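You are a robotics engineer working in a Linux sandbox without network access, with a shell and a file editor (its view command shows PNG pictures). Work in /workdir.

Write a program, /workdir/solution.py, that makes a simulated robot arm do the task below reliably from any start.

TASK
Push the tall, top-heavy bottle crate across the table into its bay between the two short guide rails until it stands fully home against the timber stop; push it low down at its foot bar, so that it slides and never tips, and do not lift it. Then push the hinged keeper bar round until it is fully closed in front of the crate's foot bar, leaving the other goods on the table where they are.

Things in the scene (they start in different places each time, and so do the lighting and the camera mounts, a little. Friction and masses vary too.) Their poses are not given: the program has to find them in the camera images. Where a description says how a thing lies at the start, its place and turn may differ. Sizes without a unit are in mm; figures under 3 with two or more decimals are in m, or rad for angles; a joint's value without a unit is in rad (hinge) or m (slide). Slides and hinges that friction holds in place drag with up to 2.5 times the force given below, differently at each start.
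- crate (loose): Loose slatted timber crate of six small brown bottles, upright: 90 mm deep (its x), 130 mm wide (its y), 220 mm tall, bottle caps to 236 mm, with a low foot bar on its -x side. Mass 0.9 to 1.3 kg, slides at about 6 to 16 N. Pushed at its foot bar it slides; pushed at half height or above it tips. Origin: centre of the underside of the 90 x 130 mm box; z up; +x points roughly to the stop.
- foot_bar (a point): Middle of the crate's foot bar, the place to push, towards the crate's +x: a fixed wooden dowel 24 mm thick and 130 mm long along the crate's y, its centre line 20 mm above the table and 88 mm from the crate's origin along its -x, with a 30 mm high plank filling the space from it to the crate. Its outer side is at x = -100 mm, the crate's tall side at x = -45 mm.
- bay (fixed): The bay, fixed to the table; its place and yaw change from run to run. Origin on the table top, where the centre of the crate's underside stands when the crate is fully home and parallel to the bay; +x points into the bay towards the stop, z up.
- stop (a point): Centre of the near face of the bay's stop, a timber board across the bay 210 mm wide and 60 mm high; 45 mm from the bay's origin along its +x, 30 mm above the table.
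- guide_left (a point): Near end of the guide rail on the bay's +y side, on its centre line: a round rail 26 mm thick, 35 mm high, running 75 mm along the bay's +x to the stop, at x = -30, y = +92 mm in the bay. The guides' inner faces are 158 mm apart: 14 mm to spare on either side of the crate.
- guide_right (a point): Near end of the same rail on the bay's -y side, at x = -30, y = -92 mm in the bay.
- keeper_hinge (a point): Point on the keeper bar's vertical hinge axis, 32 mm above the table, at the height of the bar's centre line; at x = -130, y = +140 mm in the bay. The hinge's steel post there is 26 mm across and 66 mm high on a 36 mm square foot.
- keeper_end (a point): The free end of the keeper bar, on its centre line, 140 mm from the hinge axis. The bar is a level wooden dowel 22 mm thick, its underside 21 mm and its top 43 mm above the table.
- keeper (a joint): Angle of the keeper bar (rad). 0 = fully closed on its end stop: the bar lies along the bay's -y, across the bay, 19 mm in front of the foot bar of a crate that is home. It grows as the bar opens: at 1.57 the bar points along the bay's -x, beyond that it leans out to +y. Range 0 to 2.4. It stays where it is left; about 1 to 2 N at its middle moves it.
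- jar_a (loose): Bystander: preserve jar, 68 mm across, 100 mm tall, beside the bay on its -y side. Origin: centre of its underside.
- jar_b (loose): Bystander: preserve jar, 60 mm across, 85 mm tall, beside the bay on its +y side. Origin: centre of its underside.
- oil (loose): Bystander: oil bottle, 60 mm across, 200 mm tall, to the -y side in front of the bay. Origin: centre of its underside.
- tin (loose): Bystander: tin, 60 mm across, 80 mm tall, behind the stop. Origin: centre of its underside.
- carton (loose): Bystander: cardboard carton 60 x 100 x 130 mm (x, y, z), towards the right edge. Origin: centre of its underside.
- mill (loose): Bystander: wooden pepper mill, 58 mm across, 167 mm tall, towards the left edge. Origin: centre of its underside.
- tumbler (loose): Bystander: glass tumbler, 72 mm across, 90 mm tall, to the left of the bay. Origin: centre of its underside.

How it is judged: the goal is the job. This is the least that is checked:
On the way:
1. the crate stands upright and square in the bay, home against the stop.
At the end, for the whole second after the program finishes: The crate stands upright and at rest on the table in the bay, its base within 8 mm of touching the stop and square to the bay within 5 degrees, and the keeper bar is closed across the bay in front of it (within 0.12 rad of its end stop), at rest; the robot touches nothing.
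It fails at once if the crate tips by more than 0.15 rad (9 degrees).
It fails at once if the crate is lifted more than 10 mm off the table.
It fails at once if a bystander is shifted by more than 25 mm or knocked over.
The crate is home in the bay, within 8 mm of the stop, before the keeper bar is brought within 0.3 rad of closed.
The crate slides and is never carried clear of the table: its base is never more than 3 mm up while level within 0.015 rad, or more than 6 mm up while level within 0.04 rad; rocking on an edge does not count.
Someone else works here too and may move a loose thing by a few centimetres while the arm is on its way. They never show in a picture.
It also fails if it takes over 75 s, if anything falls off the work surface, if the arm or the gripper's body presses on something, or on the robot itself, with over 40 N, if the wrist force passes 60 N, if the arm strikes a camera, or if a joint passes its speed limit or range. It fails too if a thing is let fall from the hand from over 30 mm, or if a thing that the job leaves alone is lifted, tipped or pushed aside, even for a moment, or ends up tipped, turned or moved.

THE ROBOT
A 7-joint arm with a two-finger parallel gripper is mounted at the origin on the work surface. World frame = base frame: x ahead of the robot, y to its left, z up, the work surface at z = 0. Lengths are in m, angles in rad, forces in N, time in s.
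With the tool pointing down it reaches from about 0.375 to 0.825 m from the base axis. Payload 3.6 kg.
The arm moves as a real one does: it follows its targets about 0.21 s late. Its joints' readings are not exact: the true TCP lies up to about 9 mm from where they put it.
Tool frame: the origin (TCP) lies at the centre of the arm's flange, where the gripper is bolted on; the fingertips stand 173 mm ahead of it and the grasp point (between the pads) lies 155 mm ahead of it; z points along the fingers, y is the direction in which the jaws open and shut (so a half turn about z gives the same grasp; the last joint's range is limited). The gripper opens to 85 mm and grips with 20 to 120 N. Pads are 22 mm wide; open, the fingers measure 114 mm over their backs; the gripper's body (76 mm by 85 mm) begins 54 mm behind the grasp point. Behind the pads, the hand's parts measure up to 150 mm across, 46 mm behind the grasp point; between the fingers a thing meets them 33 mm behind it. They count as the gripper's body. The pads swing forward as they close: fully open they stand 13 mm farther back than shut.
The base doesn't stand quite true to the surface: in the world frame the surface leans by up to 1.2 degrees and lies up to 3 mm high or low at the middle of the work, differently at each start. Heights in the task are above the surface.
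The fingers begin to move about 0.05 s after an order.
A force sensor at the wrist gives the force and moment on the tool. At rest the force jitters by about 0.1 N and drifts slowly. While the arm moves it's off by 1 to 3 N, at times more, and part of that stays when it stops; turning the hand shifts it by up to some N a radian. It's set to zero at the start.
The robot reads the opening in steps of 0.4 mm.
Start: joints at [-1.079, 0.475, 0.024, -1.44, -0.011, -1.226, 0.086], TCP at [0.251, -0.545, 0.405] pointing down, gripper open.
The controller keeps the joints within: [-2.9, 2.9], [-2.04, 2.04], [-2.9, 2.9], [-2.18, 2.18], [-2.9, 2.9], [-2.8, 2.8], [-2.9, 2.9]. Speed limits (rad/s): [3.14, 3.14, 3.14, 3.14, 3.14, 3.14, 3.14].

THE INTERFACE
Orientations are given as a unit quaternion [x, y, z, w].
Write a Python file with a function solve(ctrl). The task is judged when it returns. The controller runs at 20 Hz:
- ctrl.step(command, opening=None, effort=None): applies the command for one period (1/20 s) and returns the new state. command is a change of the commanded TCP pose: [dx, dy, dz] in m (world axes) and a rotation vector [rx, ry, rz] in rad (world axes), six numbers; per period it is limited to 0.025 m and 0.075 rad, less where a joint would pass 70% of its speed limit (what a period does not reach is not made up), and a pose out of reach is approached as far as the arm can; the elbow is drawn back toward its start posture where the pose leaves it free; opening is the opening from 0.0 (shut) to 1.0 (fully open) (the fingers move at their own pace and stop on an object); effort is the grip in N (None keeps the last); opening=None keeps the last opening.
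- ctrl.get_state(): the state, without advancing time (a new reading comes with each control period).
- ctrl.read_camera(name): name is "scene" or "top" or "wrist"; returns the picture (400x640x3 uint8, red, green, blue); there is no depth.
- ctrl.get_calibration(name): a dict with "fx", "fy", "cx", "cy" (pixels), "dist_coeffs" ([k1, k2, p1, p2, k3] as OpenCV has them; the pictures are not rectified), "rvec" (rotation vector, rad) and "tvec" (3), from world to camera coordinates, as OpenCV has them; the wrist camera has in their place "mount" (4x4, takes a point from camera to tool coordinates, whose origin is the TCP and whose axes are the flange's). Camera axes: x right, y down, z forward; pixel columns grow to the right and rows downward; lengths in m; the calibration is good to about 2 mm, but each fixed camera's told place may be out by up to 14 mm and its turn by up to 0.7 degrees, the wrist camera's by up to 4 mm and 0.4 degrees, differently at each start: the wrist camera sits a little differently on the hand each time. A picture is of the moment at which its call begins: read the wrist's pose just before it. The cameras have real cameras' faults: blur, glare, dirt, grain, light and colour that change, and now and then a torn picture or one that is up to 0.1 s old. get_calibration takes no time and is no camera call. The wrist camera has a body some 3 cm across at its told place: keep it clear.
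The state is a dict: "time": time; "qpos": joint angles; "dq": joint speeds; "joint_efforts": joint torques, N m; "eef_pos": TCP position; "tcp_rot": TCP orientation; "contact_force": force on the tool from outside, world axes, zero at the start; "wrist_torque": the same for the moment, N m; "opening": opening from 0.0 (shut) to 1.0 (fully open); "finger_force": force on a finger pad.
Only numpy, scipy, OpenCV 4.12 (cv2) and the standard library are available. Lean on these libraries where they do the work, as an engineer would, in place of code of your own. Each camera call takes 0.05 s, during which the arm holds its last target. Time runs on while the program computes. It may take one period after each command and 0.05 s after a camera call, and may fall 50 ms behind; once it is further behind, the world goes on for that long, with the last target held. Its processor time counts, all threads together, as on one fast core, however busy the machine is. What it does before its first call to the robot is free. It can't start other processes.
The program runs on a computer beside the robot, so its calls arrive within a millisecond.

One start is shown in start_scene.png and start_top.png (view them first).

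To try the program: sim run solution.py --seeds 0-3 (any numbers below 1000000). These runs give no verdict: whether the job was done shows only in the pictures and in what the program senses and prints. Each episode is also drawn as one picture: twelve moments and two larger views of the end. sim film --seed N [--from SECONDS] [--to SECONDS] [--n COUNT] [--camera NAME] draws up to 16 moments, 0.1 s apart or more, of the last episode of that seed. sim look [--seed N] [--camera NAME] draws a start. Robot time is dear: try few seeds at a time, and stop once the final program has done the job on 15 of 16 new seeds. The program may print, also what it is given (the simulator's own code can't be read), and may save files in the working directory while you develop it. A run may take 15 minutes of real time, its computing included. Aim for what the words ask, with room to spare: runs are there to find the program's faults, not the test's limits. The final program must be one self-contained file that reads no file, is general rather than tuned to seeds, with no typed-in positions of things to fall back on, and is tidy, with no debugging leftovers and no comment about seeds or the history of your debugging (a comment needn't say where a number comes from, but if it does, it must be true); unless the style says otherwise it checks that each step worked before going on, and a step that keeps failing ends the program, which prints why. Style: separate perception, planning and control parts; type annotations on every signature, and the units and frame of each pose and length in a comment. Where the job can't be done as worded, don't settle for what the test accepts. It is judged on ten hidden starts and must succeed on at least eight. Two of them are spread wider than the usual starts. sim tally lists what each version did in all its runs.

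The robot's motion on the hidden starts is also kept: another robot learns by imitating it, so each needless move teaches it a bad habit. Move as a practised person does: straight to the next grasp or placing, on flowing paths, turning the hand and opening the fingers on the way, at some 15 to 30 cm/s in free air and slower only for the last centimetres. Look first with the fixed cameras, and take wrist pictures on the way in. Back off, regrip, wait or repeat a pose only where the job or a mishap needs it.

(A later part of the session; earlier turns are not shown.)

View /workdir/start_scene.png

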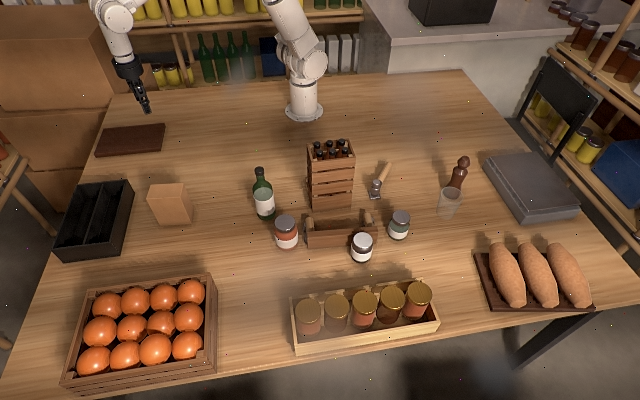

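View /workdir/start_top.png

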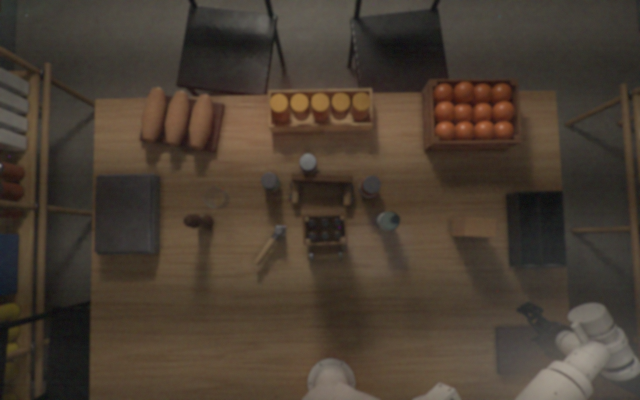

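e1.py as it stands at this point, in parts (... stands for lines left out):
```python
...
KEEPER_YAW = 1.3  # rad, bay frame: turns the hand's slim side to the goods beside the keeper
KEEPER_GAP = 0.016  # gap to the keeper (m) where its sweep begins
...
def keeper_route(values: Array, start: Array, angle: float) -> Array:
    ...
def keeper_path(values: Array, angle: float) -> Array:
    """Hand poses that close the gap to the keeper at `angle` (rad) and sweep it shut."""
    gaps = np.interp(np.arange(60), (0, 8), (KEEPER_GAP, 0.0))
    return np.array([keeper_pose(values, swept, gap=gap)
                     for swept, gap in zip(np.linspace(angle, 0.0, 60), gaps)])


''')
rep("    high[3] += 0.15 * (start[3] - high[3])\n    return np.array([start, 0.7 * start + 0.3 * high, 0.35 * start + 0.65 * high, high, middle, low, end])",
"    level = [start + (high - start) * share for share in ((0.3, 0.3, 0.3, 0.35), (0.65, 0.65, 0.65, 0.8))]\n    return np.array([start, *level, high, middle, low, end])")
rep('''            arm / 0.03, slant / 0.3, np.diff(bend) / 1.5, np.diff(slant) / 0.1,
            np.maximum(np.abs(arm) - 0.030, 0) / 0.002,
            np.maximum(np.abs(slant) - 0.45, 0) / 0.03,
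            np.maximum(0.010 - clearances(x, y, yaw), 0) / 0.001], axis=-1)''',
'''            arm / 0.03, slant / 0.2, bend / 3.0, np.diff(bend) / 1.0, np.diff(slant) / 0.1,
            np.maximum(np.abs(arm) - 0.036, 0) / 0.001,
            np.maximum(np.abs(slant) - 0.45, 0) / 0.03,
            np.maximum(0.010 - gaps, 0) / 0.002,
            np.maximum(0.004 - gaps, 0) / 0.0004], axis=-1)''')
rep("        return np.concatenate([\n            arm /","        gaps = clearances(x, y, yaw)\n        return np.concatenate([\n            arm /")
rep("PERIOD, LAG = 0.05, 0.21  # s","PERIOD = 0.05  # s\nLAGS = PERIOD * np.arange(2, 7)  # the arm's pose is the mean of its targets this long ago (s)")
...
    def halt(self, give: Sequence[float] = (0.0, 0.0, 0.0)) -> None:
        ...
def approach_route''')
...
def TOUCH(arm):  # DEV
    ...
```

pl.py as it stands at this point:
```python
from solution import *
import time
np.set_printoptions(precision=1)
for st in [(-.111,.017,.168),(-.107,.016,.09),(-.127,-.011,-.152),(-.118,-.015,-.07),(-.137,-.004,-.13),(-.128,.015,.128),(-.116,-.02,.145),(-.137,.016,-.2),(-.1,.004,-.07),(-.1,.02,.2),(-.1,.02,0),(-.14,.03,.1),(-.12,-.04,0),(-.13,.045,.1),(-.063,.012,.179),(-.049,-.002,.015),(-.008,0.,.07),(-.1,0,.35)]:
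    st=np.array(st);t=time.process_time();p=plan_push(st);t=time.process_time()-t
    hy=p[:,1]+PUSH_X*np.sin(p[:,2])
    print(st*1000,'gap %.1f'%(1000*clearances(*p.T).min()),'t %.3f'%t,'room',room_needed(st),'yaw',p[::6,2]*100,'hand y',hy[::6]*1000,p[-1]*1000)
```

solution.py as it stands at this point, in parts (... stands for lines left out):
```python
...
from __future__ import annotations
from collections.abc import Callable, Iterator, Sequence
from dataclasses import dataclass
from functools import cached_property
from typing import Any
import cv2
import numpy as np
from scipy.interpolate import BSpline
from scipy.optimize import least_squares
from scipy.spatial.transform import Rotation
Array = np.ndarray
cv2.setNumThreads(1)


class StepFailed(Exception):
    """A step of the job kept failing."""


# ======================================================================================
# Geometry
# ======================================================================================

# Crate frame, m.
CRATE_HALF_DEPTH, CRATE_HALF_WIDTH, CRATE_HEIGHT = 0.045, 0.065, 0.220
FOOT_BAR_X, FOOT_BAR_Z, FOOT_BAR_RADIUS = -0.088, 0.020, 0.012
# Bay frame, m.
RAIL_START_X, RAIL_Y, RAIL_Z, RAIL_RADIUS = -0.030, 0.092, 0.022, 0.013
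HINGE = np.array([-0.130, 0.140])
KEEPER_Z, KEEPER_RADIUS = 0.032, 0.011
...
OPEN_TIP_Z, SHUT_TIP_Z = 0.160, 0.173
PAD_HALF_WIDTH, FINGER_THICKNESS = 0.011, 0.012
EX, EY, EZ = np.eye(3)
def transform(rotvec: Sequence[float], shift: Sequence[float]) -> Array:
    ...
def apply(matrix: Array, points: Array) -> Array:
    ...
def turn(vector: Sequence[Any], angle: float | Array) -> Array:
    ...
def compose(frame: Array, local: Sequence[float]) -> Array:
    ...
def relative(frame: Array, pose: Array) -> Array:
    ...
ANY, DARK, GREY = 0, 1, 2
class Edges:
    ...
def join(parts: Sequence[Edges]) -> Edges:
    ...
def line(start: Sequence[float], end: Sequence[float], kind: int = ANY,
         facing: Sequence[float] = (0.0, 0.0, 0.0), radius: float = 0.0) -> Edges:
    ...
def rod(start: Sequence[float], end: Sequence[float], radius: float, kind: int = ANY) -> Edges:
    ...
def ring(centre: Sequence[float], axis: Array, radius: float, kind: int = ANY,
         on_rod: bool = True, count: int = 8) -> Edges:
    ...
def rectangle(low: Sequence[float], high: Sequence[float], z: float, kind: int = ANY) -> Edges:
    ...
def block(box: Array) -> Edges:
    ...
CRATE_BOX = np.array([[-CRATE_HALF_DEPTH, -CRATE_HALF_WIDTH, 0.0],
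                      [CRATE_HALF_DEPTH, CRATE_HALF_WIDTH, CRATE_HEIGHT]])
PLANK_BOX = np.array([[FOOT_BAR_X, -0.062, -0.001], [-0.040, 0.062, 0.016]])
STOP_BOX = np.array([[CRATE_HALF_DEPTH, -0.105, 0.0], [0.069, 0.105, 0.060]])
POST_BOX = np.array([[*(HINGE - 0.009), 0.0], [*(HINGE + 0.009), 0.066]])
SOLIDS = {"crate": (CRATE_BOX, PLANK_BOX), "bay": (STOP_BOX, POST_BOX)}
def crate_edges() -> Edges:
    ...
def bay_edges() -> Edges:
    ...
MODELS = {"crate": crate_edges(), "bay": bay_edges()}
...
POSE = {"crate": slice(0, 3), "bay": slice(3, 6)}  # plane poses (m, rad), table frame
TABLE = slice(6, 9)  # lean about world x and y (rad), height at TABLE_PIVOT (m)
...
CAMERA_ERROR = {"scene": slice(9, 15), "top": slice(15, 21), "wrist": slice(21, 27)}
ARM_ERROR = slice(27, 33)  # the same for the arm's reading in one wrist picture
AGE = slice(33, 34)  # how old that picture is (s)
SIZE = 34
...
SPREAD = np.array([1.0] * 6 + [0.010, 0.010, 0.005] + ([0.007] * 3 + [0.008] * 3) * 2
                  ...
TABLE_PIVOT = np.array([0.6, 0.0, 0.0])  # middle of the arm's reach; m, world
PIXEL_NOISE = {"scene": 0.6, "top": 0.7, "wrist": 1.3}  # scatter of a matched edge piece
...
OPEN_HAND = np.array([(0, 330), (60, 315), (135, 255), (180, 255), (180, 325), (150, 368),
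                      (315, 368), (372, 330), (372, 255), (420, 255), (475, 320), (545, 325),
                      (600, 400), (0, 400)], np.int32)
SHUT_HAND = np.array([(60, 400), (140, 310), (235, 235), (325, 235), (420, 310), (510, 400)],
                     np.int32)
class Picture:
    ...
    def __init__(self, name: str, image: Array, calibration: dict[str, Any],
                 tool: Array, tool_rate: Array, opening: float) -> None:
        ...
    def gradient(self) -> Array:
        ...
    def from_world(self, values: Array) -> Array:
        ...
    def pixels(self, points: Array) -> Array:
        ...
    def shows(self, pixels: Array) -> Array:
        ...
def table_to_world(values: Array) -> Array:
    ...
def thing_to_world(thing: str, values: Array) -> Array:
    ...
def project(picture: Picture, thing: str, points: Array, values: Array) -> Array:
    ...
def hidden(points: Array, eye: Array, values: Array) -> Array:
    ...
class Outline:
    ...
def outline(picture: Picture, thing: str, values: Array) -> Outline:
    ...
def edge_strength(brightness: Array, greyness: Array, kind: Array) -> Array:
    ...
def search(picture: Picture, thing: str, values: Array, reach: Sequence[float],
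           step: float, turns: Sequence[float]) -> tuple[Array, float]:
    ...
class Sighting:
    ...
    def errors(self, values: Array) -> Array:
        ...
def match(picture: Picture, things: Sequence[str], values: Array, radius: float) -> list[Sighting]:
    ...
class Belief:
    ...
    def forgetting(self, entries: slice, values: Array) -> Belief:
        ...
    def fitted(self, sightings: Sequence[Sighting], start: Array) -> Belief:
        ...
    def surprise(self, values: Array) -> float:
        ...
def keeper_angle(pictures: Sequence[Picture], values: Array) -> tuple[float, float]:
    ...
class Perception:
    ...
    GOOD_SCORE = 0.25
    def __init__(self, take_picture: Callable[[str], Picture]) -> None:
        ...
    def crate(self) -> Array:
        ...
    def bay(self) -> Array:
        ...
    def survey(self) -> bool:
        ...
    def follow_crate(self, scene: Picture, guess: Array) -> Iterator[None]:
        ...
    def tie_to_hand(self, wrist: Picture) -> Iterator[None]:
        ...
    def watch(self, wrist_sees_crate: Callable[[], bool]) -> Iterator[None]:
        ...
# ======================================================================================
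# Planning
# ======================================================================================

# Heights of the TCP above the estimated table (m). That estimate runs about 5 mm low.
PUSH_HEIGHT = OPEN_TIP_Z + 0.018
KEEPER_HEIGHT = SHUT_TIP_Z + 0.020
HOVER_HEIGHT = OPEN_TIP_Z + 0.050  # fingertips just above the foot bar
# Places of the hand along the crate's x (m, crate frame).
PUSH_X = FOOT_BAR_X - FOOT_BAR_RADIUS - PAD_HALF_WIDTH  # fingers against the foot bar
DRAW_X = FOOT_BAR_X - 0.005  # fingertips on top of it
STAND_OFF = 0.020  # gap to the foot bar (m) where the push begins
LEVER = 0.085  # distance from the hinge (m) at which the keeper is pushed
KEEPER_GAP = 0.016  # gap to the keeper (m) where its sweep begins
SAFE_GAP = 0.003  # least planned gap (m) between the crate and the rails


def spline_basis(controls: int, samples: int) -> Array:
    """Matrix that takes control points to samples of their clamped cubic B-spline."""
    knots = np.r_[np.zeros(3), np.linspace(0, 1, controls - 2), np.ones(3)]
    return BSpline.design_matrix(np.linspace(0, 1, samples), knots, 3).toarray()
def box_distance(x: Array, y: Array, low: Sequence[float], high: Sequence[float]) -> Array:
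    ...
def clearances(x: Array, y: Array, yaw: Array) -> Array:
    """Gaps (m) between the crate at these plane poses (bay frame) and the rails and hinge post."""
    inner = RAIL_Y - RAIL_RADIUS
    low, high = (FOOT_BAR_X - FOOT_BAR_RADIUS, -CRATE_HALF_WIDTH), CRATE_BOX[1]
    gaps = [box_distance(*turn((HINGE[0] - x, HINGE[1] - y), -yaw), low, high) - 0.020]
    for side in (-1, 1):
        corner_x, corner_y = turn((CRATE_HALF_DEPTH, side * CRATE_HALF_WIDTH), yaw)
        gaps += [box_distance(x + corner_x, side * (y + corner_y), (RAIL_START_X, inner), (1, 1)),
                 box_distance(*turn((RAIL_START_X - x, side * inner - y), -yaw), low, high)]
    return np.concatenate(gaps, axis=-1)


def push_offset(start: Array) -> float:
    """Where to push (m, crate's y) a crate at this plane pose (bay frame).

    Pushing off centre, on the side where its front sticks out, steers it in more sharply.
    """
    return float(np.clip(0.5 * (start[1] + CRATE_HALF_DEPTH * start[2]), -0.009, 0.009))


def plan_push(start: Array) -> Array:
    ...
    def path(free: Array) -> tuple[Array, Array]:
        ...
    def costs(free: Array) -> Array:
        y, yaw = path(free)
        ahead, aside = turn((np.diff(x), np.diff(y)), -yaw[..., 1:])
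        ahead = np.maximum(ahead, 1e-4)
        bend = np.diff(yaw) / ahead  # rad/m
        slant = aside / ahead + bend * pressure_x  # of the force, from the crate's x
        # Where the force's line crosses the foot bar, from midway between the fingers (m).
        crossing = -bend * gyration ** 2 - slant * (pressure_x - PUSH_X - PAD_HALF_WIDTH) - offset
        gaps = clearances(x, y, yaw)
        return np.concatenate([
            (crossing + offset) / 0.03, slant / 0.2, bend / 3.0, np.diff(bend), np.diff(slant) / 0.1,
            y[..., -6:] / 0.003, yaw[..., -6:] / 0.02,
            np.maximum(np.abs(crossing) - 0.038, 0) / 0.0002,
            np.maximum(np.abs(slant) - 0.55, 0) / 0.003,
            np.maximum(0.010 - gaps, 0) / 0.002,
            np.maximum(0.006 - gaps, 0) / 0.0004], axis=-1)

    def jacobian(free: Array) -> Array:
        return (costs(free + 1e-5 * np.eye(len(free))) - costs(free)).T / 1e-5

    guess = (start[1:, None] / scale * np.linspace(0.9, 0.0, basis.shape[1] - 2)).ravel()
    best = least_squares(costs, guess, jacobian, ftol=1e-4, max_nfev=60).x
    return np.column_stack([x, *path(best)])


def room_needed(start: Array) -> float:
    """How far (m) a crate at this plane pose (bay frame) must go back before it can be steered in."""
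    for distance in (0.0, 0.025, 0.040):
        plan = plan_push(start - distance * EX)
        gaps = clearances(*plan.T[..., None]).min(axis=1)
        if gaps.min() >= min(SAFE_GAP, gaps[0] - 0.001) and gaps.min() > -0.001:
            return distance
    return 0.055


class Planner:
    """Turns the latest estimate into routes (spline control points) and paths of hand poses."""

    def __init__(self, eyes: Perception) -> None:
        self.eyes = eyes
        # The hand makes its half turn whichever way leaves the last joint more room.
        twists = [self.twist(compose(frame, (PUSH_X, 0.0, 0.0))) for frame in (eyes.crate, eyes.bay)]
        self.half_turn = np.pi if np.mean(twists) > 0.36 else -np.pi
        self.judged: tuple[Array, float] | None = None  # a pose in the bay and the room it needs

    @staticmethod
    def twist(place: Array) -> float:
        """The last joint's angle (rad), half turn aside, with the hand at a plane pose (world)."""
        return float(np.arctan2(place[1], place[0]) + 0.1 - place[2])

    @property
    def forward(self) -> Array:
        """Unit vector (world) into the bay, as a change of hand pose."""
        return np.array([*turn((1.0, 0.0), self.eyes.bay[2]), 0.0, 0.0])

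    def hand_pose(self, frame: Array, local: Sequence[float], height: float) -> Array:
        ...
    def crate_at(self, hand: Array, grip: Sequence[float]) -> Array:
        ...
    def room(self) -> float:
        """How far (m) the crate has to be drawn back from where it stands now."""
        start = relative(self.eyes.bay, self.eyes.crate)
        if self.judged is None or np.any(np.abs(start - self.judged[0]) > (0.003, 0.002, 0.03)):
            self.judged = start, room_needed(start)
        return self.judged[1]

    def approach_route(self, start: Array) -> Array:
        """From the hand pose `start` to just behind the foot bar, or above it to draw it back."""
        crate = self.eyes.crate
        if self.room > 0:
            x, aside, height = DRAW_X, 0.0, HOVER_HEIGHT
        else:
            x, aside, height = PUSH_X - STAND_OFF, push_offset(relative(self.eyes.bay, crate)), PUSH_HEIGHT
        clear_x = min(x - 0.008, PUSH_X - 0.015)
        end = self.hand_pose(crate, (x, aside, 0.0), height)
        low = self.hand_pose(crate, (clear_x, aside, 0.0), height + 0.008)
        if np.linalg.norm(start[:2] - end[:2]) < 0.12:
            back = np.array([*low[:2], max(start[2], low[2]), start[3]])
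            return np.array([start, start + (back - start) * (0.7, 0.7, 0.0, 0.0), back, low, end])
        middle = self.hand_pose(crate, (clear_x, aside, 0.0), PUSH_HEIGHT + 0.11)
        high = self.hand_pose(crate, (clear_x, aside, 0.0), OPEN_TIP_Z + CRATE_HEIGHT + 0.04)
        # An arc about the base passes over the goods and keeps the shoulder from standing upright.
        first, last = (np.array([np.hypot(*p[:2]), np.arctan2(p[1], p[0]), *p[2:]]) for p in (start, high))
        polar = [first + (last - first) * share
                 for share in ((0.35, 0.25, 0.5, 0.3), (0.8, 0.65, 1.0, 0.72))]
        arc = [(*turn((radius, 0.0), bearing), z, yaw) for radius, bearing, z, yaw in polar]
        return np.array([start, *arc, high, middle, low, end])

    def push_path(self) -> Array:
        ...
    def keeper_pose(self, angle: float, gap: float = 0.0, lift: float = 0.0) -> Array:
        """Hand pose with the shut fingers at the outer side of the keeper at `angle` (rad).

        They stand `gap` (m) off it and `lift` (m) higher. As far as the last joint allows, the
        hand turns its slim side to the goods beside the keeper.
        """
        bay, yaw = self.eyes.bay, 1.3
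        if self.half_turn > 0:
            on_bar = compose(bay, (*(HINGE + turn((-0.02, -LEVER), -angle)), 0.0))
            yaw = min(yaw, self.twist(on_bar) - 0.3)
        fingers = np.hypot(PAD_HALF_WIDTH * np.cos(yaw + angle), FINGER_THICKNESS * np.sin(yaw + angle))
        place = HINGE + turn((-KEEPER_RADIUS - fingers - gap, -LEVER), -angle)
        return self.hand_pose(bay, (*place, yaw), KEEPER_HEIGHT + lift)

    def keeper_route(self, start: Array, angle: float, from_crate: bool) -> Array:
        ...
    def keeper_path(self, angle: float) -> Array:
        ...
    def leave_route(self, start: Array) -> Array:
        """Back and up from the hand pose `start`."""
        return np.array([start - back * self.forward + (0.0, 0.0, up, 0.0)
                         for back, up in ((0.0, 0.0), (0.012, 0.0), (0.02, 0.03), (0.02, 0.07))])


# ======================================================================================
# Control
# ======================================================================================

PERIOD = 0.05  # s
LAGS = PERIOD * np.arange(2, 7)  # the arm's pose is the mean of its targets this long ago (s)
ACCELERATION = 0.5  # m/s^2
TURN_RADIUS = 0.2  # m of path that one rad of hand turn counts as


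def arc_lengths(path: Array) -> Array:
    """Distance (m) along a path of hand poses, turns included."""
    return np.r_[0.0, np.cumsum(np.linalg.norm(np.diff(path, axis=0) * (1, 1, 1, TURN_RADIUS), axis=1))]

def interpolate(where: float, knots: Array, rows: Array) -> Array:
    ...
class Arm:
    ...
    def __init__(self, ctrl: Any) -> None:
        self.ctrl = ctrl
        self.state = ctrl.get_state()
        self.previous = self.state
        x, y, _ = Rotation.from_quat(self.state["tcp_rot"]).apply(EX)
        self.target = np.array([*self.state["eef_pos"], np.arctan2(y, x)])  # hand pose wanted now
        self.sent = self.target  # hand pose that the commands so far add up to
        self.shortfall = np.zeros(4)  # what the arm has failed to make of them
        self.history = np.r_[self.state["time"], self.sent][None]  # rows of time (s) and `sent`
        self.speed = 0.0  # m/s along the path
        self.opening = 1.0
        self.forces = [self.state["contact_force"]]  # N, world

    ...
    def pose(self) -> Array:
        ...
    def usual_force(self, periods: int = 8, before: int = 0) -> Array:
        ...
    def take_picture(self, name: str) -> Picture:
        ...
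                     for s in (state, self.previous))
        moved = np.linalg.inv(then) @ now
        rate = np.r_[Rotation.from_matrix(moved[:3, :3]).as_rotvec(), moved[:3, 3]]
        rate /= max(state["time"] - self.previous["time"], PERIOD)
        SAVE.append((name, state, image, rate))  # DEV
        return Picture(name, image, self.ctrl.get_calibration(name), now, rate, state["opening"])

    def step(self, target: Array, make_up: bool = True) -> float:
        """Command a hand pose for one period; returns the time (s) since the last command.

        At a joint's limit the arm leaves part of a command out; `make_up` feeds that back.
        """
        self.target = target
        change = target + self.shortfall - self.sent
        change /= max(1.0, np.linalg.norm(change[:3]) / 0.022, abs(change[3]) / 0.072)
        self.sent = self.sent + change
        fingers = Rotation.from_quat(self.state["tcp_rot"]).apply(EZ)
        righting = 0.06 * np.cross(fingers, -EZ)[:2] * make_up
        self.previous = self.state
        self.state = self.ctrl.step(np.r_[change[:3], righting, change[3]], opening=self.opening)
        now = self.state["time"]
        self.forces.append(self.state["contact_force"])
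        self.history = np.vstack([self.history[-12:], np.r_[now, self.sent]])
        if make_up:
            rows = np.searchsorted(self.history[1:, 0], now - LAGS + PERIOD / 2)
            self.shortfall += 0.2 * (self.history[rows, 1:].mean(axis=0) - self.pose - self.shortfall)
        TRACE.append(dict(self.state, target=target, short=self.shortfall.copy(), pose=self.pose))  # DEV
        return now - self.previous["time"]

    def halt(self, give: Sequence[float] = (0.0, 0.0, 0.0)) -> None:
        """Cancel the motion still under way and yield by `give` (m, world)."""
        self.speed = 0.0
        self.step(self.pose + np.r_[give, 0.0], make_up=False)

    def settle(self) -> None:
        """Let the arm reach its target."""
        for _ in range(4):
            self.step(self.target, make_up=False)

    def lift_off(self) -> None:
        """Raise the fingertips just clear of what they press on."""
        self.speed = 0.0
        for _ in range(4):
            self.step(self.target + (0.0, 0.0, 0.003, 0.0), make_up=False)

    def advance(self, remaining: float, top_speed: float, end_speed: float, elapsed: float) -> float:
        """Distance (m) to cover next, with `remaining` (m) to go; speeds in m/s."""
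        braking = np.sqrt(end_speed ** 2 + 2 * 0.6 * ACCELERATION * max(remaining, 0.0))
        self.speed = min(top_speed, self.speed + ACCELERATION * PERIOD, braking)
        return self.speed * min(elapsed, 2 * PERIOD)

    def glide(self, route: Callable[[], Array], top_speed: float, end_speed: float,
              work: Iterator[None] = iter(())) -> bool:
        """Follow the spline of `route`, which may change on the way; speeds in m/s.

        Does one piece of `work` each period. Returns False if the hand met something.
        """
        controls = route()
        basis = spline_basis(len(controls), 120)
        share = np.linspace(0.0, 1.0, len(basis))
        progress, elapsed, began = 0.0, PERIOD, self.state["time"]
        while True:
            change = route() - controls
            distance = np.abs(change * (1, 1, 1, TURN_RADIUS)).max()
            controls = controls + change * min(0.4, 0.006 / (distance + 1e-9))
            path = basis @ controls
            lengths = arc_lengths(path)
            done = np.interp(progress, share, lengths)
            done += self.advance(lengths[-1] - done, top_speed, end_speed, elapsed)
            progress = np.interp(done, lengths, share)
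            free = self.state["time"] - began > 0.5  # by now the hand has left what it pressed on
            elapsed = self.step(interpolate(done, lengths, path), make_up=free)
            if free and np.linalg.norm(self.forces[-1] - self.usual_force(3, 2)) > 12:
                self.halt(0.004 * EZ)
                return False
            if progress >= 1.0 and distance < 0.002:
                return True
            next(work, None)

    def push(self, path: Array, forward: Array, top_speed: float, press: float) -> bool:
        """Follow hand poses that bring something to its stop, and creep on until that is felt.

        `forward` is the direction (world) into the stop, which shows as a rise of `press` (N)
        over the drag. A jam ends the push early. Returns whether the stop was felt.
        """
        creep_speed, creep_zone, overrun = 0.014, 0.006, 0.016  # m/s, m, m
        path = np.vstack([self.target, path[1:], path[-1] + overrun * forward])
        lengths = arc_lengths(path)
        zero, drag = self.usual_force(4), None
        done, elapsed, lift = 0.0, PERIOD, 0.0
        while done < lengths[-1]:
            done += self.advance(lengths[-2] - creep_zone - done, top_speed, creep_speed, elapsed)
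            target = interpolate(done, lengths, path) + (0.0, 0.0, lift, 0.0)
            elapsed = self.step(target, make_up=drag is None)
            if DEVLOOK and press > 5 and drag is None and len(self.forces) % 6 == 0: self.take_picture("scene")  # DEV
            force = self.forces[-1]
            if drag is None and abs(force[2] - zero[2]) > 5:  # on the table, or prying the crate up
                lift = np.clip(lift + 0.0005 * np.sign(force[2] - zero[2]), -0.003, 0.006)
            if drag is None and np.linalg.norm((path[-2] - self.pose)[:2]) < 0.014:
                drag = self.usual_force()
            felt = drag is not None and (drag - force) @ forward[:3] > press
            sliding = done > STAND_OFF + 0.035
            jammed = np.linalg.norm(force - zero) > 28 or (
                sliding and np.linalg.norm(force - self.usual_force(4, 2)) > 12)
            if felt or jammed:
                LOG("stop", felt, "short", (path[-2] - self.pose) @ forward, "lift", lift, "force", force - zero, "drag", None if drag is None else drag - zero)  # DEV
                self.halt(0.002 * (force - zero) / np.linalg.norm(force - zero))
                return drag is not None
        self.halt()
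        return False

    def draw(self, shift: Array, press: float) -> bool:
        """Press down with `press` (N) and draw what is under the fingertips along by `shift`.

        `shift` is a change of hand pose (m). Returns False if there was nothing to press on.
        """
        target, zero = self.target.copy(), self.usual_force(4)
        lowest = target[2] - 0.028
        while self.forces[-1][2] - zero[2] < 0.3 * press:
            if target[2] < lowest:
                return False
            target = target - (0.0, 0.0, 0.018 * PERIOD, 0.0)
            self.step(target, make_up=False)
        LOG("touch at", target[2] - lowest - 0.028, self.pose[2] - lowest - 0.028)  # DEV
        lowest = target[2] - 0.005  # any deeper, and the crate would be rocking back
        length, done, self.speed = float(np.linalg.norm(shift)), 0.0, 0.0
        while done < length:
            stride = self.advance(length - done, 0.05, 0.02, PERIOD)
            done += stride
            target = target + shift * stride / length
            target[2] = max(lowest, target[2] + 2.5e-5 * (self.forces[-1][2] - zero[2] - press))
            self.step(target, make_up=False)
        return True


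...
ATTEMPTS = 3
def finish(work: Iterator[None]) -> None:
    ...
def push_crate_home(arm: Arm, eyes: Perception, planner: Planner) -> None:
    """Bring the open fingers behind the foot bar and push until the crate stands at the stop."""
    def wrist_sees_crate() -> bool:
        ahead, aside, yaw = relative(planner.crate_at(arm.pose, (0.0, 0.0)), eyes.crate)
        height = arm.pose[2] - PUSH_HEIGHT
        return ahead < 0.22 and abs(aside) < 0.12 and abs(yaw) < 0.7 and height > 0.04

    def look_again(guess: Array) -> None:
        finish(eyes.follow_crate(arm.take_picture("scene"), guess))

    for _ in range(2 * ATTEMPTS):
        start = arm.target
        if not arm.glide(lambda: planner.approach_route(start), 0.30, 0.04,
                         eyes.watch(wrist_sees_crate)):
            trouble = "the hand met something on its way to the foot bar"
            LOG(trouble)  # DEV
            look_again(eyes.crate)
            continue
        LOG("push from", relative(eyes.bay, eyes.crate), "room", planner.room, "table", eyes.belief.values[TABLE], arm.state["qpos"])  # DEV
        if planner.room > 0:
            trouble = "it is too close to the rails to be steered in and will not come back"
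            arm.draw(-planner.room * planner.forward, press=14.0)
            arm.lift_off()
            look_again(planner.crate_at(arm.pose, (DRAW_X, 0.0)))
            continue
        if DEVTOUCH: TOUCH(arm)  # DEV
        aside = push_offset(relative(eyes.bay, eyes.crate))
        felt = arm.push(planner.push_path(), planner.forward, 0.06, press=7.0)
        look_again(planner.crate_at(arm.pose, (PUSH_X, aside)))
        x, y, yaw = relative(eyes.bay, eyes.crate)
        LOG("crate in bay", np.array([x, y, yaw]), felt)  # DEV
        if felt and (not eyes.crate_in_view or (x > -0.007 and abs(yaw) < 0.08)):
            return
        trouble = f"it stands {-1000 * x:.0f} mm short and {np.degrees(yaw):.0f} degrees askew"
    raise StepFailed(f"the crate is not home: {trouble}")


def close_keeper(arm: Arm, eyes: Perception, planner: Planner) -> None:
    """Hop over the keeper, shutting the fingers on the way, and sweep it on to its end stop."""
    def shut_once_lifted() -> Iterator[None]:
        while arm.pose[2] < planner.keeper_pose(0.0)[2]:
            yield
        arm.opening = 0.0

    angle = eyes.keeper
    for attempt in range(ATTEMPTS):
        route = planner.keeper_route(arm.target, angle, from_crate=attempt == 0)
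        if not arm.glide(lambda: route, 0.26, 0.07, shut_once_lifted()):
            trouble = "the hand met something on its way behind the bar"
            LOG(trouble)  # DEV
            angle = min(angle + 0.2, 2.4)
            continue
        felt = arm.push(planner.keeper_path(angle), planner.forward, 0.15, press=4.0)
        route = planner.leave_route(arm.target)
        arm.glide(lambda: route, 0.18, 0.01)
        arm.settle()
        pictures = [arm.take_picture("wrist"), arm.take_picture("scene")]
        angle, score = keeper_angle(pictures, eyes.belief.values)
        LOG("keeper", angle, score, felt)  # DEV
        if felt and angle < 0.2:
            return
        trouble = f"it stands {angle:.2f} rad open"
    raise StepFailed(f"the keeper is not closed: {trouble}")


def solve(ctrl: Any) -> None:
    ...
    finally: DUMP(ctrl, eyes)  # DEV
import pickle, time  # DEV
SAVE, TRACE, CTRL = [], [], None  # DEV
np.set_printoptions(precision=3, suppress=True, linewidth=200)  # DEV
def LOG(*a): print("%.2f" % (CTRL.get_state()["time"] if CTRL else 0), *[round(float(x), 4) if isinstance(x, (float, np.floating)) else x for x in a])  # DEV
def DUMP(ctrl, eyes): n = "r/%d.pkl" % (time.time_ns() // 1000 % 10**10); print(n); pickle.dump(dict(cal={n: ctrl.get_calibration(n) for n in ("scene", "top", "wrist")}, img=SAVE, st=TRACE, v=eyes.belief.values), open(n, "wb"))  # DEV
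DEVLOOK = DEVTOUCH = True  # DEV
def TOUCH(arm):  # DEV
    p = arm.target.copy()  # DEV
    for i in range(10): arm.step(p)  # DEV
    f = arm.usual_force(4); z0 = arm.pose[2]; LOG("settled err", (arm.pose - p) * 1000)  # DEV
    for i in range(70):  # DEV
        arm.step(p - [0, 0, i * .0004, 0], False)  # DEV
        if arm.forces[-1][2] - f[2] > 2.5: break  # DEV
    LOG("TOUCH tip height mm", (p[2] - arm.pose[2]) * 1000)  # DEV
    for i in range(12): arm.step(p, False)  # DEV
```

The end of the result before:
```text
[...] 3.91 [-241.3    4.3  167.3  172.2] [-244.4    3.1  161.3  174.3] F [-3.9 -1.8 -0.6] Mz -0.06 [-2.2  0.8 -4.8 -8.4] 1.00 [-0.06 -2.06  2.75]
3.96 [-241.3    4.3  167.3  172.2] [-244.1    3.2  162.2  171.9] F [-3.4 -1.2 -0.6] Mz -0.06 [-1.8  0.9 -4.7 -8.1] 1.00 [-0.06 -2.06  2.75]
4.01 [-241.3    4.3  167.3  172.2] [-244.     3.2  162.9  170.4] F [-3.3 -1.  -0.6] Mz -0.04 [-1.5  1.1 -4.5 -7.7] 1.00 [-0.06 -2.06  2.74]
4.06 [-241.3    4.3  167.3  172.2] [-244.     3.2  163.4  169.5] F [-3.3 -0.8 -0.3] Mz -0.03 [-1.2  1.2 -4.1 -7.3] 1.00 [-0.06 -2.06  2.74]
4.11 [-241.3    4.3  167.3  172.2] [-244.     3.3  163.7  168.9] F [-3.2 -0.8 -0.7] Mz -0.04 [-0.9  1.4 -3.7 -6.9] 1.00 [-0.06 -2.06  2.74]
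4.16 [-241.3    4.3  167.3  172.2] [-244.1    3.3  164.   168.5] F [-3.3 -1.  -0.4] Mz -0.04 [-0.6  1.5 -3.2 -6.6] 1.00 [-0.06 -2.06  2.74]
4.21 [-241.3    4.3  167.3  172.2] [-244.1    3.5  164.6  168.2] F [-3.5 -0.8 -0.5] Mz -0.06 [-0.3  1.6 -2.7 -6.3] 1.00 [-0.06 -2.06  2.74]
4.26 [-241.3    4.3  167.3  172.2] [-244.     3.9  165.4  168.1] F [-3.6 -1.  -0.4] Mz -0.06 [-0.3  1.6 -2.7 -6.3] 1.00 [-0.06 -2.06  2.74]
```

```bash
cd /workdir; export OPENBLAS_NUM_THREADS=1; cat > man.py <<'E'
import numpy as np
from scipy.spatial.transform import Rotation as R
from scipy.optimize import least_squares
sg=(1,1,1,-1,1,-1,1);off={0:(0,0,.2478),1:(0,.0709,0),2:(0,0,.4887),3:(0,-.0607,0),4:(0,0,.396),5:(0,-.0558,0),6:(0,0,.1431)}
def fk(q):
    r=R.identity();p=np.zeros(3)
    for k,a in enumerate('zyzyzyz'):
        p+=r.apply(off[k]);r=r*R.from_euler(a,sg[k]*q[k])
    return p,r*R.from_euler('z',np.pi)
for rad,z in((.34,.175),(.37,.175),(.40,.175),(.45,.175),(.55,.175),(.40,.3),(.40,.42),(.46,.42)):
    o=[]
    for q3 in(-1.2,-.9,-.6,-.3,0,.3,.6,.9):
        def f(x):
            p,r=fk(np.r_[x[:2],q3,x[2:]]);return np.r_[p-[rad,0,z],(r*R.from_euler('x',np.pi).inv()).as_rotvec()]
        x=least_squares(f,[-q3,.5,-2,-q3/2,-.6,0]).x;o.append('%5.2f/%5.2f'%(x[2],x[5]))
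    print(rad,z,' '.join(o))
E
python3 man.py
```

```text
0.34 0.175 -2.11/-1.13 -2.14/-0.91 -2.20/-0.61 -2.27/-0.25 -2.37/ 0.13 -2.46/ 0.50 -2.54/ 0.80 -2.60/ 1.03
0.37 0.175 -2.03/-1.08 -2.07/-0.86 -2.12/-0.58 -2.20/-0.24 -2.29/ 0.12 -2.38/ 0.46 -2.46/ 0.75 -2.52/ 0.98
0.4 0.175 -1.96/-1.03 -1.99/-0.82 -2.05/-0.55 -2.13/-0.22 -2.22/ 0.11 -2.30/ 0.43 -2.38/ 0.71 -2.44/ 0.94
0.45 0.175 -1.83/-0.95 -1.86/-0.76 -1.92/-0.51 -2.00/-0.21 -2.08/ 0.10 -2.17/ 0.40 -2.25/ 0.66 -2.31/ 0.88
0.55 0.175 -1.56/-0.80 -1.59/-0.64 -1.65/-0.43 -1.72/-0.18 -1.81/ 0.08 -1.89/ 0.34 -1.97/ 0.58 -2.03/ 0.79
0.4 0.3 -1.89/-0.70 -1.94/-0.42 -1.99/-0.18 -2.05/-0.01 -2.11/ 0.11 -2.17/ 0.21 -2.22/ 0.29 -2.26/ 0.37
0.4 0.42 -1.75/-0.39 -1.80/-0.14 -1.84/-0.01 -1.89/ 0.07 -1.94/ 0.11 -1.98/ 0.14 -2.02/ 0.15 -2.06/ 0.13
0.46 0.42 -1.60/-0.48 -1.64/-0.26 -1.69/-0.09 -1.74/ 0.02 -1.80/ 0.10 -1.85/ 0.16 -1.90/ 0.21 -1.94/ 0.25
```

```bash
cd /workdir; export OPENBLAS_NUM_THREADS=1; cat > e4.py <<'E'
exec(open('ed.py').read())
rep("OPEN_TIP_Z + 0.050","OPEN_TIP_Z + 0.046")
rep("SAFE_GAP = 0.003  # least planned gap (m) between the crate and the rails","SAFE_GAP = 0.0055  # least planned gap (m) between the crate and the rails\nJOINT_SPARE = 0.29  # by how much (rad) the last joint's usable range falls short of a half turn")
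rep('''    """Gaps (m) between the crate at these plane poses (bay frame) and the rails and hinge post."""''','''    """Gaps (m) between the crate at these plane poses (bay frame) and the rails."""''')
rep("    gaps = [box_distance(*turn((HINGE[0] - x, HINGE[1] - y), -yaw), low, high) - 0.020]\n","    gaps = []\n")
rep("    low, high = (FOOT_BAR_X - FOOT_BAR_RADIUS, -CRATE_HALF_WIDTH), CRATE_BOX[1]\n","")
rep("side * inner - y), -yaw), low, high)]","side * inner - y), -yaw), *FOOTPRINT)]")
rep("JOINT_SPARE =","FOOTPRINT = (FOOT_BAR_X - FOOT_BAR_RADIUS, -CRATE_HALF_WIDTH), CRATE_BOX[1]  # m, crate frame\nJOINT_SPARE =")
rep("        gaps = clearances(x, y, yaw)\n","        gaps = clearances(x, y, yaw)\n        to_hinge = box_distance(*turn((HINGE[0] - x, HINGE[1] - y), -yaw), *FOOTPRINT)\n")
rep("            np.maximum(0.010 - gaps","            np.maximum(0.026 - to_hinge, 0) / 0.001,\n            np.maximum(0.010 - gaps")
rep("- 0.038, 0)","- 0.036, 0)");rep("- 0.55, 0)","- 0.45, 0)")
rep("0.5 * (start[1] + CRATE_HALF_DEPTH * start[2])","0.5 * front_offset(start)")
rep("def push_offset",'''def front_offset(pose: Array) -> float:
    """How far (m) the front of a crate at this plane pose (bay frame) is off the bay's middle."""
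    return float(pose[1] + CRATE_HALF_DEPTH * np.sin(pose[2]))


def push_offset''')
between("def room_needed","    @property\n    def forward",'''def plan_draw(start: Array) -> Array | None:
    """The shift (m, bay x and y) that lets a crate at this plane pose (bay frame) be steered in.

    None if it can be pushed in from where it stands.
    """
    inside = start[0] > -0.055 and abs(start[2]) < 0.1
    if inside or clearances(*plan_push(start).T).min() >= SAFE_GAP:
        return None
    for back in (0.020, 0.035, 0.050):
        shift = np.array([-back, -np.clip(front_offset(start), -0.6 * back, 0.6 * back)])
        if clearances(*plan_push(start + np.r_[0.7 * shift, 0.0]).T).min() >= SAFE_GAP:
            break
    return shift


class Planner:
    """Turns the latest estimate into routes (spline control points) and paths of hand poses."""

    def __init__(self, eyes: Perception) -> None:
        self.eyes = eyes
        self.may_draw = True
        self.judged: tuple[Array, Array | None] | None = None  # pose in the bay, and its plan_draw
        # The hand makes its half turn the long way round if that spares the elbow a wide swing.
        nearest = PUSH_X - STAND_OFF - (0.015 if self.draw_shift is None else 0.050)
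        long_way = (self.twist(compose(eyes.crate, (nearest, 0.0, 0.0))) > JOINT_SPARE
                    and self.twist(compose(eyes.bay, (PUSH_X, 0.0, 0.0))) > 0.15)
        self.half_turn = np.pi if long_way else -np.pi

    @staticmethod
    def twist(place: Array) -> float:
        """The last joint's angle (rad), half turn aside, with the hand low at a plane pose (world).

        Near the base the elbow is at its limit and has to swing out, which lowers that angle.
        """
        swing = 8.5 * max(0.0, 0.42 - float(np.hypot(*place[:2])))
        return float(np.arctan2(place[1], place[0]) + 0.11 - swing - place[2])

    @property
    def draw_shift(self) -> Array | None:
        """The change of hand pose (m, world) that draws the crate back, if it has to be."""
        if not self.may_draw:
            return None
        start = relative(self.eyes.bay, self.eyes.crate)
        if self.judged is None or np.any(np.abs(start - self.judged[0]) > (0.003, 0.002, 0.03)):
            self.judged = start, plan_draw(start)
        shift = self.judged[1]
        return None if shift is None else np.array([*turn(shift, self.eyes.bay[2]), 0.0, 0.0])

''')
between("    @property\n    def room","    def approach_route","")
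rep("if self.room > 0:","if self.draw_shift is not None:")
rep("        # An arc about the base",'''        if self.half_turn < 0:
            # Only with the hand low can the elbow take over the turn that the last joint lacks.
            lacking = max(0.0, np.arctan2(high[1], high[0]) + 0.11 - crate[2] + JOINT_SPARE)
            for pose, share in ((high, 1.15), (middle, 0.75), (low, 0.05)):
                pose[3] += share * lacking
        # An arc about the base''')
rep("((0.0, 0.0), (0.012, 0.0), (0.02, 0.03), (0.02, 0.07))","((0.0, 0.0), (0.012, 0.0), (0.014, 0.04), (0.010, 0.13))")
rep("self.twist(on_bar) - 0.3)","self.twist(on_bar) - JOINT_SPARE)")
rep("LAGS = PERIOD * np.arange(2, 7)","LAGS = 0.21 + PERIOD * np.arange(-2, 3)")
rep("def step(self, target: Array, make_up: bool = True)","def step(self, target: Array, make_up: Array = ALL_AXES)")
rep("At a joint's limit the arm leaves part of a command out; `make_up` feeds that back.","At a joint's limit the arm leaves part of a command out; that is fed back along the axes\n        that `make_up` marks, which must be ones that the hand is not pressing along.")
rep("TURN_RADIUS = 0.2 ","ALL_AXES, LEVEL_AXES, NO_AXES = np.array([(1, 1, 1, 1), (1, 1, 0, 1), (0, 0, 0, 0)])\nTURN_RADIUS = 0.2 ")
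rep("[:2] * make_up","[:2] * make_up[2]")
between("        if make_up:\n","        TRACE","""        due = np.mean([interpolate(now - lag, self.history[:, 0], self.history[:, 1:]) for lag in LAGS], axis=0)
        self.astray = due - self.pose - self.shortfall
        self.shortfall += 0.2 * self.astray * make_up
""")
rep("        self.history = np.r_[","        self.astray = np.zeros(4)  # the part of that which is not made up yet\n        self.history = np.r_[")
s=s.replace("make_up=False","NO_AXES").replace("make_up=free","ALL_AXES if free else NO_AXES").replace("make_up=drag is None","ALL_AXES if drag is None else NO_AXES")
s=s.replace(", 0], False)  # DEV",", 0], NO_AXES)  # DEV").replace("(p, False)","(p, NO_AXES)")
rep('''            if progress >= 1.0 and distance < 0.002:
                return True''','''            waited += progress >= 1.0
            on_track = distance < 0.002 and np.abs(self.astray * (1, 1, 1, TURN_RADIUS)).max() < 0.005
            if waited and (on_track or waited > 30):
                LOG("waited", waited, self.astray * 1000, self.shortfall * 1000)  # DEV
                return True''')
rep('progress, elapsed, began = 0.0, PERIOD, self.state["time"]','progress, waited, elapsed, began = 0.0, 0, PERIOD, self.state["time"]')
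rep("force - zero) > 28","force - zero) > 25")
between("    def draw(self","# ======================================================================================\n# The job",'''    def draw(self, shift: Array, press: float) -> None:
        """Press down with `press` (N), draw what is under the fingertips along, and let go.

        `shift` is a change of hand pose (m, world).
        """
        down, sink = np.array([0.0, 0.0, -1.0, 0.0]), 0.013 * PERIOD  # m per period
        zero, lowest = self.usual_force(4)[2], self.target[2] - 0.022
        while self.forces[-1][2] - zero < 4.0 and self.target[2] > lowest:
            self.step(self.target + sink * down, LEVEL_AXES)
        LOG("touch at", self.target[2] - lowest - 0.022)  # DEV
        self.step(self.target - 3 * sink * down, LEVEL_AXES)  # take back the sinking still under way
        lowest = self.target[2] - 0.003
        length, done, self.speed = float(np.linalg.norm(shift)), 0.0, 0.0
        while done < length:
            stride = self.advance(length - done, 0.06, 0.02, PERIOD)
            done += stride
            deeper = min(1.5e-5 * (press + zero - self.forces[-1][2]), self.target[2] - lowest)
            self.step(self.target + shift * stride / length + deeper * down, LEVEL_AXES)
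        for _ in range(5):
            self.step(self.target - 0.0025 * down, NO_AXES)


''')
between("    def lift_off","    def advance","")
between("    def look_again","def close_keeper",'''    def look_again(guess: Array) -> None:
        finish(eyes.follow_crate(arm.take_picture("scene"), guess))

    def approach() -> None:
        for _ in range(ATTEMPTS):
            start = arm.target
            if arm.glide(lambda: planner.approach_route(start), 0.30, 0.04, eyes.watch(wrist_sees_crate)):
                LOG("at crate", relative(eyes.bay, eyes.crate), "draw", planner.draw_shift, "table", eyes.belief.values[TABLE], arm.state["qpos"])  # DEV
                return
            LOG("bump")  # DEV
            look_again(eyes.crate)
        raise StepFailed("the hand keeps meeting something on its way to the foot bar")

    for _ in range(ATTEMPTS):
        planner.may_draw = True
        approach()
        if planner.draw_shift is not None:
            arm.draw(planner.draw_shift, press=14.0)
            look_again(planner.crate_at(arm.pose, (DRAW_X, 0.0)))
            planner.may_draw = False
            approach()
        if DEVTOUCH: TOUCH(arm)  # DEV
        aside = push_offset(relative(eyes.bay, eyes.crate))
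        felt = arm.push(planner.push_path(), planner.forward, 0.06, press=7.0)
        look_again(planner.crate_at(arm.pose, (PUSH_X, aside)))
        x, y, yaw = relative(eyes.bay, eyes.crate)
        LOG("crate in bay", np.array([x, y, yaw]), felt)  # DEV
        if felt and (not eyes.crate_in_view or (x > -0.007 and abs(yaw) < 0.08)):
            return
    raise StepFailed(f"the crate stays {-1000 * x:.0f} mm short and {np.degrees(yaw):.0f} degrees askew")


''')
rep("if felt and angle < 0.2:","if felt and (angle < 0.2 or score < 0.15):")
rep("arm.glide(lambda: route, 0.18, 0.01)","arm.glide(lambda: route, 0.22, 0.01)")
rep("DEVLOOK = DEVTOUCH = True","DEVLOOK = DEVTOUCH = False")
open('solution.py','w').write(s)
E
python3 e4.py; sed -i 's/room_needed(st)/(lambda r:r if r is None else r*1000)(plan_draw(st))/' pl.py; python3 pl.py | cut -c1-75
python3 - <<'E'
from solution import *
r=np.random.default_rng(0)
for k in (1,1.5):
  print(np.mean([plan_draw(np.array([-.12+k*r.uniform(-.02,.02),k*r.uniform(-.02,.02),k*r.uniform(-.2,.2)])) is not None for i in range(200)]))
E
sim run solution.py --seeds 9,6,2,5 > o.txt; grep -v " scene 0" o.txt
```

```text
[-111.   17.  168.] gap 2.5 t 0.037 room [-20. -12.] yaw [16.8  9.2  7.   7
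[-107.   16.   90.] gap 5.5 t 0.023 room [-20. -12.] yaw [9.  6.2 4.3 3.6 2
[-127.  -11. -152.] gap 7.9 t 0.024 room None yaw [-15.2 -12.2  -8.5  -4.6 
[-118.  -15.  -70.] gap 7.7 t 0.016 room None yaw [-7.  -4.6 -1.9  0.8  2.5
[-137.   -4. -130.] gap 9.0 t 0.010 room None yaw [-13.  -11.1  -8.7  -5.9 
[-128.   15.  128.] gap 7.7 t 0.018 room None yaw [12.8  9.6  5.7  1.7 -1.3
[-116.  -20.  145.] gap 9.1 t 0.008 room None yaw [14.5 14.7 14.7 14.  12.3
[-137.   16. -200.] gap 13.0 t 0.007 room None yaw [-20.  -18.9 -17.4 -15.2
[-100.    4.  -70.] gap 13.3 t 0.005 room None yaw [-7.  -6.6 -6.1 -5.4 -4.
[-100.   20.  200.] gap -3.9 t 0.023 room [-20. -12.] yaw [20.  11.1  9.7 1
[-100.   20.    0.] gap 4.4 t 0.011 room [-20. -12.] yaw [0.  0.5 1.2 1.9 2
[-140.   30.  100.] gap 5.6 t 0.044 room None yaw [10.   3.  -3.9 -7.3 -7. 
[-120.  -40.    0.] gap -3.5 t 0.026 room [-20.  12.] yaw [0.  8.7 9.6 8.5 
[-130.   45.  100.] gap -6.6 t 0.028 room [-35. -21.] yaw [ 10.   -7.3 -16.
[-63.  12. 179.] gap -3.9 t 0.013 room [-20. -12.] yaw [17.9 18.2 18.6 19. 
[-49.  -2.  15.] gap 12.3 t 0.005 room None yaw [1.5 1.5 1.4 1.3 1.1 0.9 0.
[-8.  0. 70.] gap 11.0 t 0.017 room None yaw [7.  6.7 6.3 5.7 4.9 3.9 2.7 1
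[-100.    0.  350.] gap 5.1 t 0.025 room [-20. -12.] yaw [35.  28.  22.8 21
0.04
0.195
seed 9: ran (15.66 s, 0.21 s of it while the program computed)
  peaks (forces smoothed over 0.04 s; joint_speed as a share of its limit): {'wrist_N': 21.83, 'joint_speed': 0.5}
  printed:
    0.31 survey [ 0.585 -0.032  0.278  0.697 -0.037  0.11  -0.002  0.007 -0.003] rel [-0.111  0.017  0.168] keeper 1.865 0.4234 [0.32  0.353 0.363 0.424] 2.2006
    0.31 half turn -3.1416
    3.06 wrist 0.1717 z 0.4023 surprise 1.9997 d [-5.718 -8.503  0.897 -5.607 -8.538  0.43  -2.226  1.257 -3.949] age [0.006]
    3.41 wrist 0.2009 z 0.3397 surprise 0.5698 d [-0.121 -1.34   0.916 -0.114 -1.091  1.159 -0.486  0.22  -0.048] age [0.005]
    3.71 waited 1 [ 3.716  2.352 -0.791  6.981] [-2.038 -0.237 -5.931 -8.74 ]
    3.71 at crate [-0.111  0.017  0.168] draw [-0.019 -0.014  0.     0.   ] table [-0.005  0.009 -0.007] [ 0.001  0.539 -0.075 -1.968  0.064 -0.641  2.756]
    4.31 touch at -0.0078
    5.76 waited 1 [0.147 2.085 2.429 5.381] [-2.663  0.933 -3.334 -6.018]
    5.76 at crate [-0.123  0.014  0.187] draw None table [-0.005  0.007 -0.007] [-0.018  0.55  -0.084 -2.078  0.088 -0.52   2.689]
    5.76 plan clearance 0.0062 yaw range -0.0019 0.1873 end [-0.     0.001  0.   ] 0.009
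    8.96 stop True short 0.001 lift 0.0 force [-10.811   1.813   4.166] drag [-2.419  0.342 -2.429]
    9.06 crate in bay [0.    0.002 0.008] True
    11.16 waited 1 [-1.116  0.151 -0.981  0.26 ] [ 0.176  0.996 -0.033 -3.695]
    12.91 stop True short 0.0035 lift 0.0 force [-7.618  2.878  3.525] drag [-1.897  2.621  0.386]
    14.06 waited 1 [-0.065 -0.075  0.734 -0.193] [ 0.454  2.956  0.321 -2.259]
    14.36 keeper 0.02 0.4005 True
    Done: the crate is home and the keeper is closed.
    r/2041260792.pkl
seed 6: ran (13.42 s, 0.23 s of it while the program computed)
  peaks (forces smoothed over 0.04 s; joint_speed as a share of its limit): {'wrist_N': 14.56, 'joint_speed': 0.51}
  printed:
    0.33 survey [ 0.518  0.022 -0.113  0.618  0.014 -0.045  0.002  0.011 -0.004] rel [-0.101  0.004 -0.068] keeper 2.18 0.4561 [0.371 0.369 0.361 0.376] 1.8153
    0.33 half turn -3.1416
    3.67 wrist 0.1933 z 0.3093 surprise 0.3537 d [-0.553 -0.41  -1.254 -0.563 -0.417 -0.429 -0.041  0.314  0.557] age [0.006]
    4.03 waited 1 [ 0.605 -0.782 -2.173 -7.413] [ -1.914  -3.266  -9.581 -31.391]
    4.03 at crate [-0.101  0.004 -0.069] draw None table [ 0.002  0.012 -0.003] [ 0.604  0.583 -0.516 -2.106  0.527 -0.578  2.887]
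    4.03 plan clearance 0.0134 yaw range -0.0688 0.0 end [-0. -0.  0.] 0.0006
    6.58 stop True short 0.0024 lift 0.0 force [-10.916   0.994   6.375] drag [-2.415  0.141 -1.472]
    6.67 crate in bay [-0.001  0.005  0.036] True
    8.82 waited 1 [-0.374  1.173 -0.706  4.856] [  1.55    0.129  -6.59  -21.49 ]
    10.68 stop True short 0.0047 lift 0.0 force [-5.64   3.526  2.783] drag [-1.61   1.875  0.542]
    11.82 waited 1 [-0.072  0.01   0.911 -0.117] [  0.033   1.244  -5.962 -19.042]
    12.12 keeper -0.025 0.5194 True
    Done: the crate is home and the keeper is closed.
    r/2036378597.pkl
seed 2: ran (14.1 s, 0.2 s of it while the program computed)
  peaks (forces smoothed over 0.04 s; joint_speed as a share of its limit): {'wrist_N': 14.23, 'joint_speed': 0.37}
  printed:
    0.30 survey [ 0.532 -0.025 -0.339  0.645 -0.052 -0.17   0.016 -0.002 -0.003] rel [-0.115  0.008 -0.17 ] keeper 1.955 0.4019 [0.397 0.37  0.408 0.398] 2.4288
    0.30 half turn 3.1416
    4.25 wrist 0.1951 z 0.3925 surprise 1.912 d [ 2.719 -5.27   0.086  2.895 -5.398  0.527 -1.953 -1.195 -5.698] age [-0.007]
    4.60 wrist 0.1959 z 0.3258 surprise 1.3501 d [-0.281 -3.068 -1.433 -0.135 -3.252 -1.125 -0.431  0.238  0.302] age [0.008]
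    4.90 waited 1 [ 0.313 -0.869 -3.549 -3.649] [ 1.301  0.596 -7.075  1.424]
    4.90 at crate [-0.115  0.009 -0.17 ] draw None table [ 0.014 -0.003 -0.008] [ 0.19   0.481 -0.049 -2.175  0.056 -0.488 -2.711]
    4.90 plan clearance 0.0114 yaw range -0.1705 0.0 end [-0.    -0.001  0.   ] 0.0004
    7.65 stop True short 0.0045 lift 0.0005 force [-10.54    1.493   5.186] drag [-2.613  0.284 -2.33 ]
    7.75 crate in bay [0.002 0.    0.009] True
    9.50 waited 1 [ 0.403  0.736 -1.065  0.119] [ 4.22   2.291 -2.758  5.091]
    11.35 stop True short 0.0044 lift 0.0 force [-7.973  7.532  2.79 ] drag [-2.148  3.336  0.529]
    12.50 waited 1 [-0.108 -0.207  0.845 -0.222] [ 4.378  2.293 -2.621  5.377]
    12.80 keeper 0.02 0.3645 True
    Done: the crate is home and the keeper is closed.
    r/2039167855.pkl
seed 5: ran (15.13 s, 0.23 s of it while the program computed)
  peaks (forces smoothed over 0.04 s; joint_speed as a share of its limit): {'wrist_N': 13.22, 'joint_speed': 0.47}
  printed:
    0.33 survey [ 0.507  0.075 -0.272  0.645  0.068 -0.093  0.014  0.007 -0.006] rel [-0.138 -0.005 -0.178] keeper 1.85 0.4487 [0.35  0.363 0.353 0.431] 2.7542
    0.33 half turn 3.1416
    4.28 wrist 0.2286 z 0.4085 surprise 1.2017 d [ 0.184  1.285 -3.351  0.181  1.065 -0.053 -0.004 -0.651 -3.566] age [0.002]
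    4.63 wrist 0.2343 z 0.3754 surprise 0.9916 d [-0.058 -1.548 -0.253  0.062 -1.615 -0.52  -0.638  0.382 -0.182] age [0.004]
    4.98 wrist 0.2002 z 0.2881 surprise 1.3476 d [ 0.82  -1.976 -1.192  0.933 -2.099 -0.946 -0.669 -0.257  0.219] age [0.01]
    5.18 waited 1 [ 0.16  -0.183 -1.905 -3.038] [  1.878  -0.264 -10.689  -0.082]
    5.18 at crate [-0.138 -0.005 -0.182] draw None table [ 0.013  0.007 -0.009] [ 0.538  0.505 -0.189 -2.177  0.207 -0.478 -2.684]
    5.18 plan clearance 0.0086 yaw range -0.1816 0.0001 end [-0.    -0.001  0.   ] -0.0066
    8.58 stop True short 0.0011 lift 0.0 force [-9.004  1.083  5.675] drag [-1.76  -0.219 -1.787]
    8.68 crate in bay [0.    0.001 0.013] True
    10.43 waited 1 [ 0.519  1.709 -0.213  1.713] [ 3.479  3.294 -7.688  8.494]
    12.38 stop True short 0.0016 lift 0.0 force [-5.515  1.482  3.438] drag [-0.475  0.839  0.949]
    13.53 waited 1 [-0.025 -0.401  0.855 -0.687] [ 4.117  3.004 -8.075  7.655]
    13.83 keeper 0.02 0.1899 True
    Done: the crate is home and the keeper is closed.
    r/2042805920.pkl
seed 2 drawn, picture: /workdir/pics/film_31_2.png
seed 5 drawn, picture: /workdir/pics/film_31_5.png
seed 6 drawn, picture: /workdir/pics/film_31_6.png
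seed 9 drawn, picture: /workdir/pics/film_31_9.png
4 run
```

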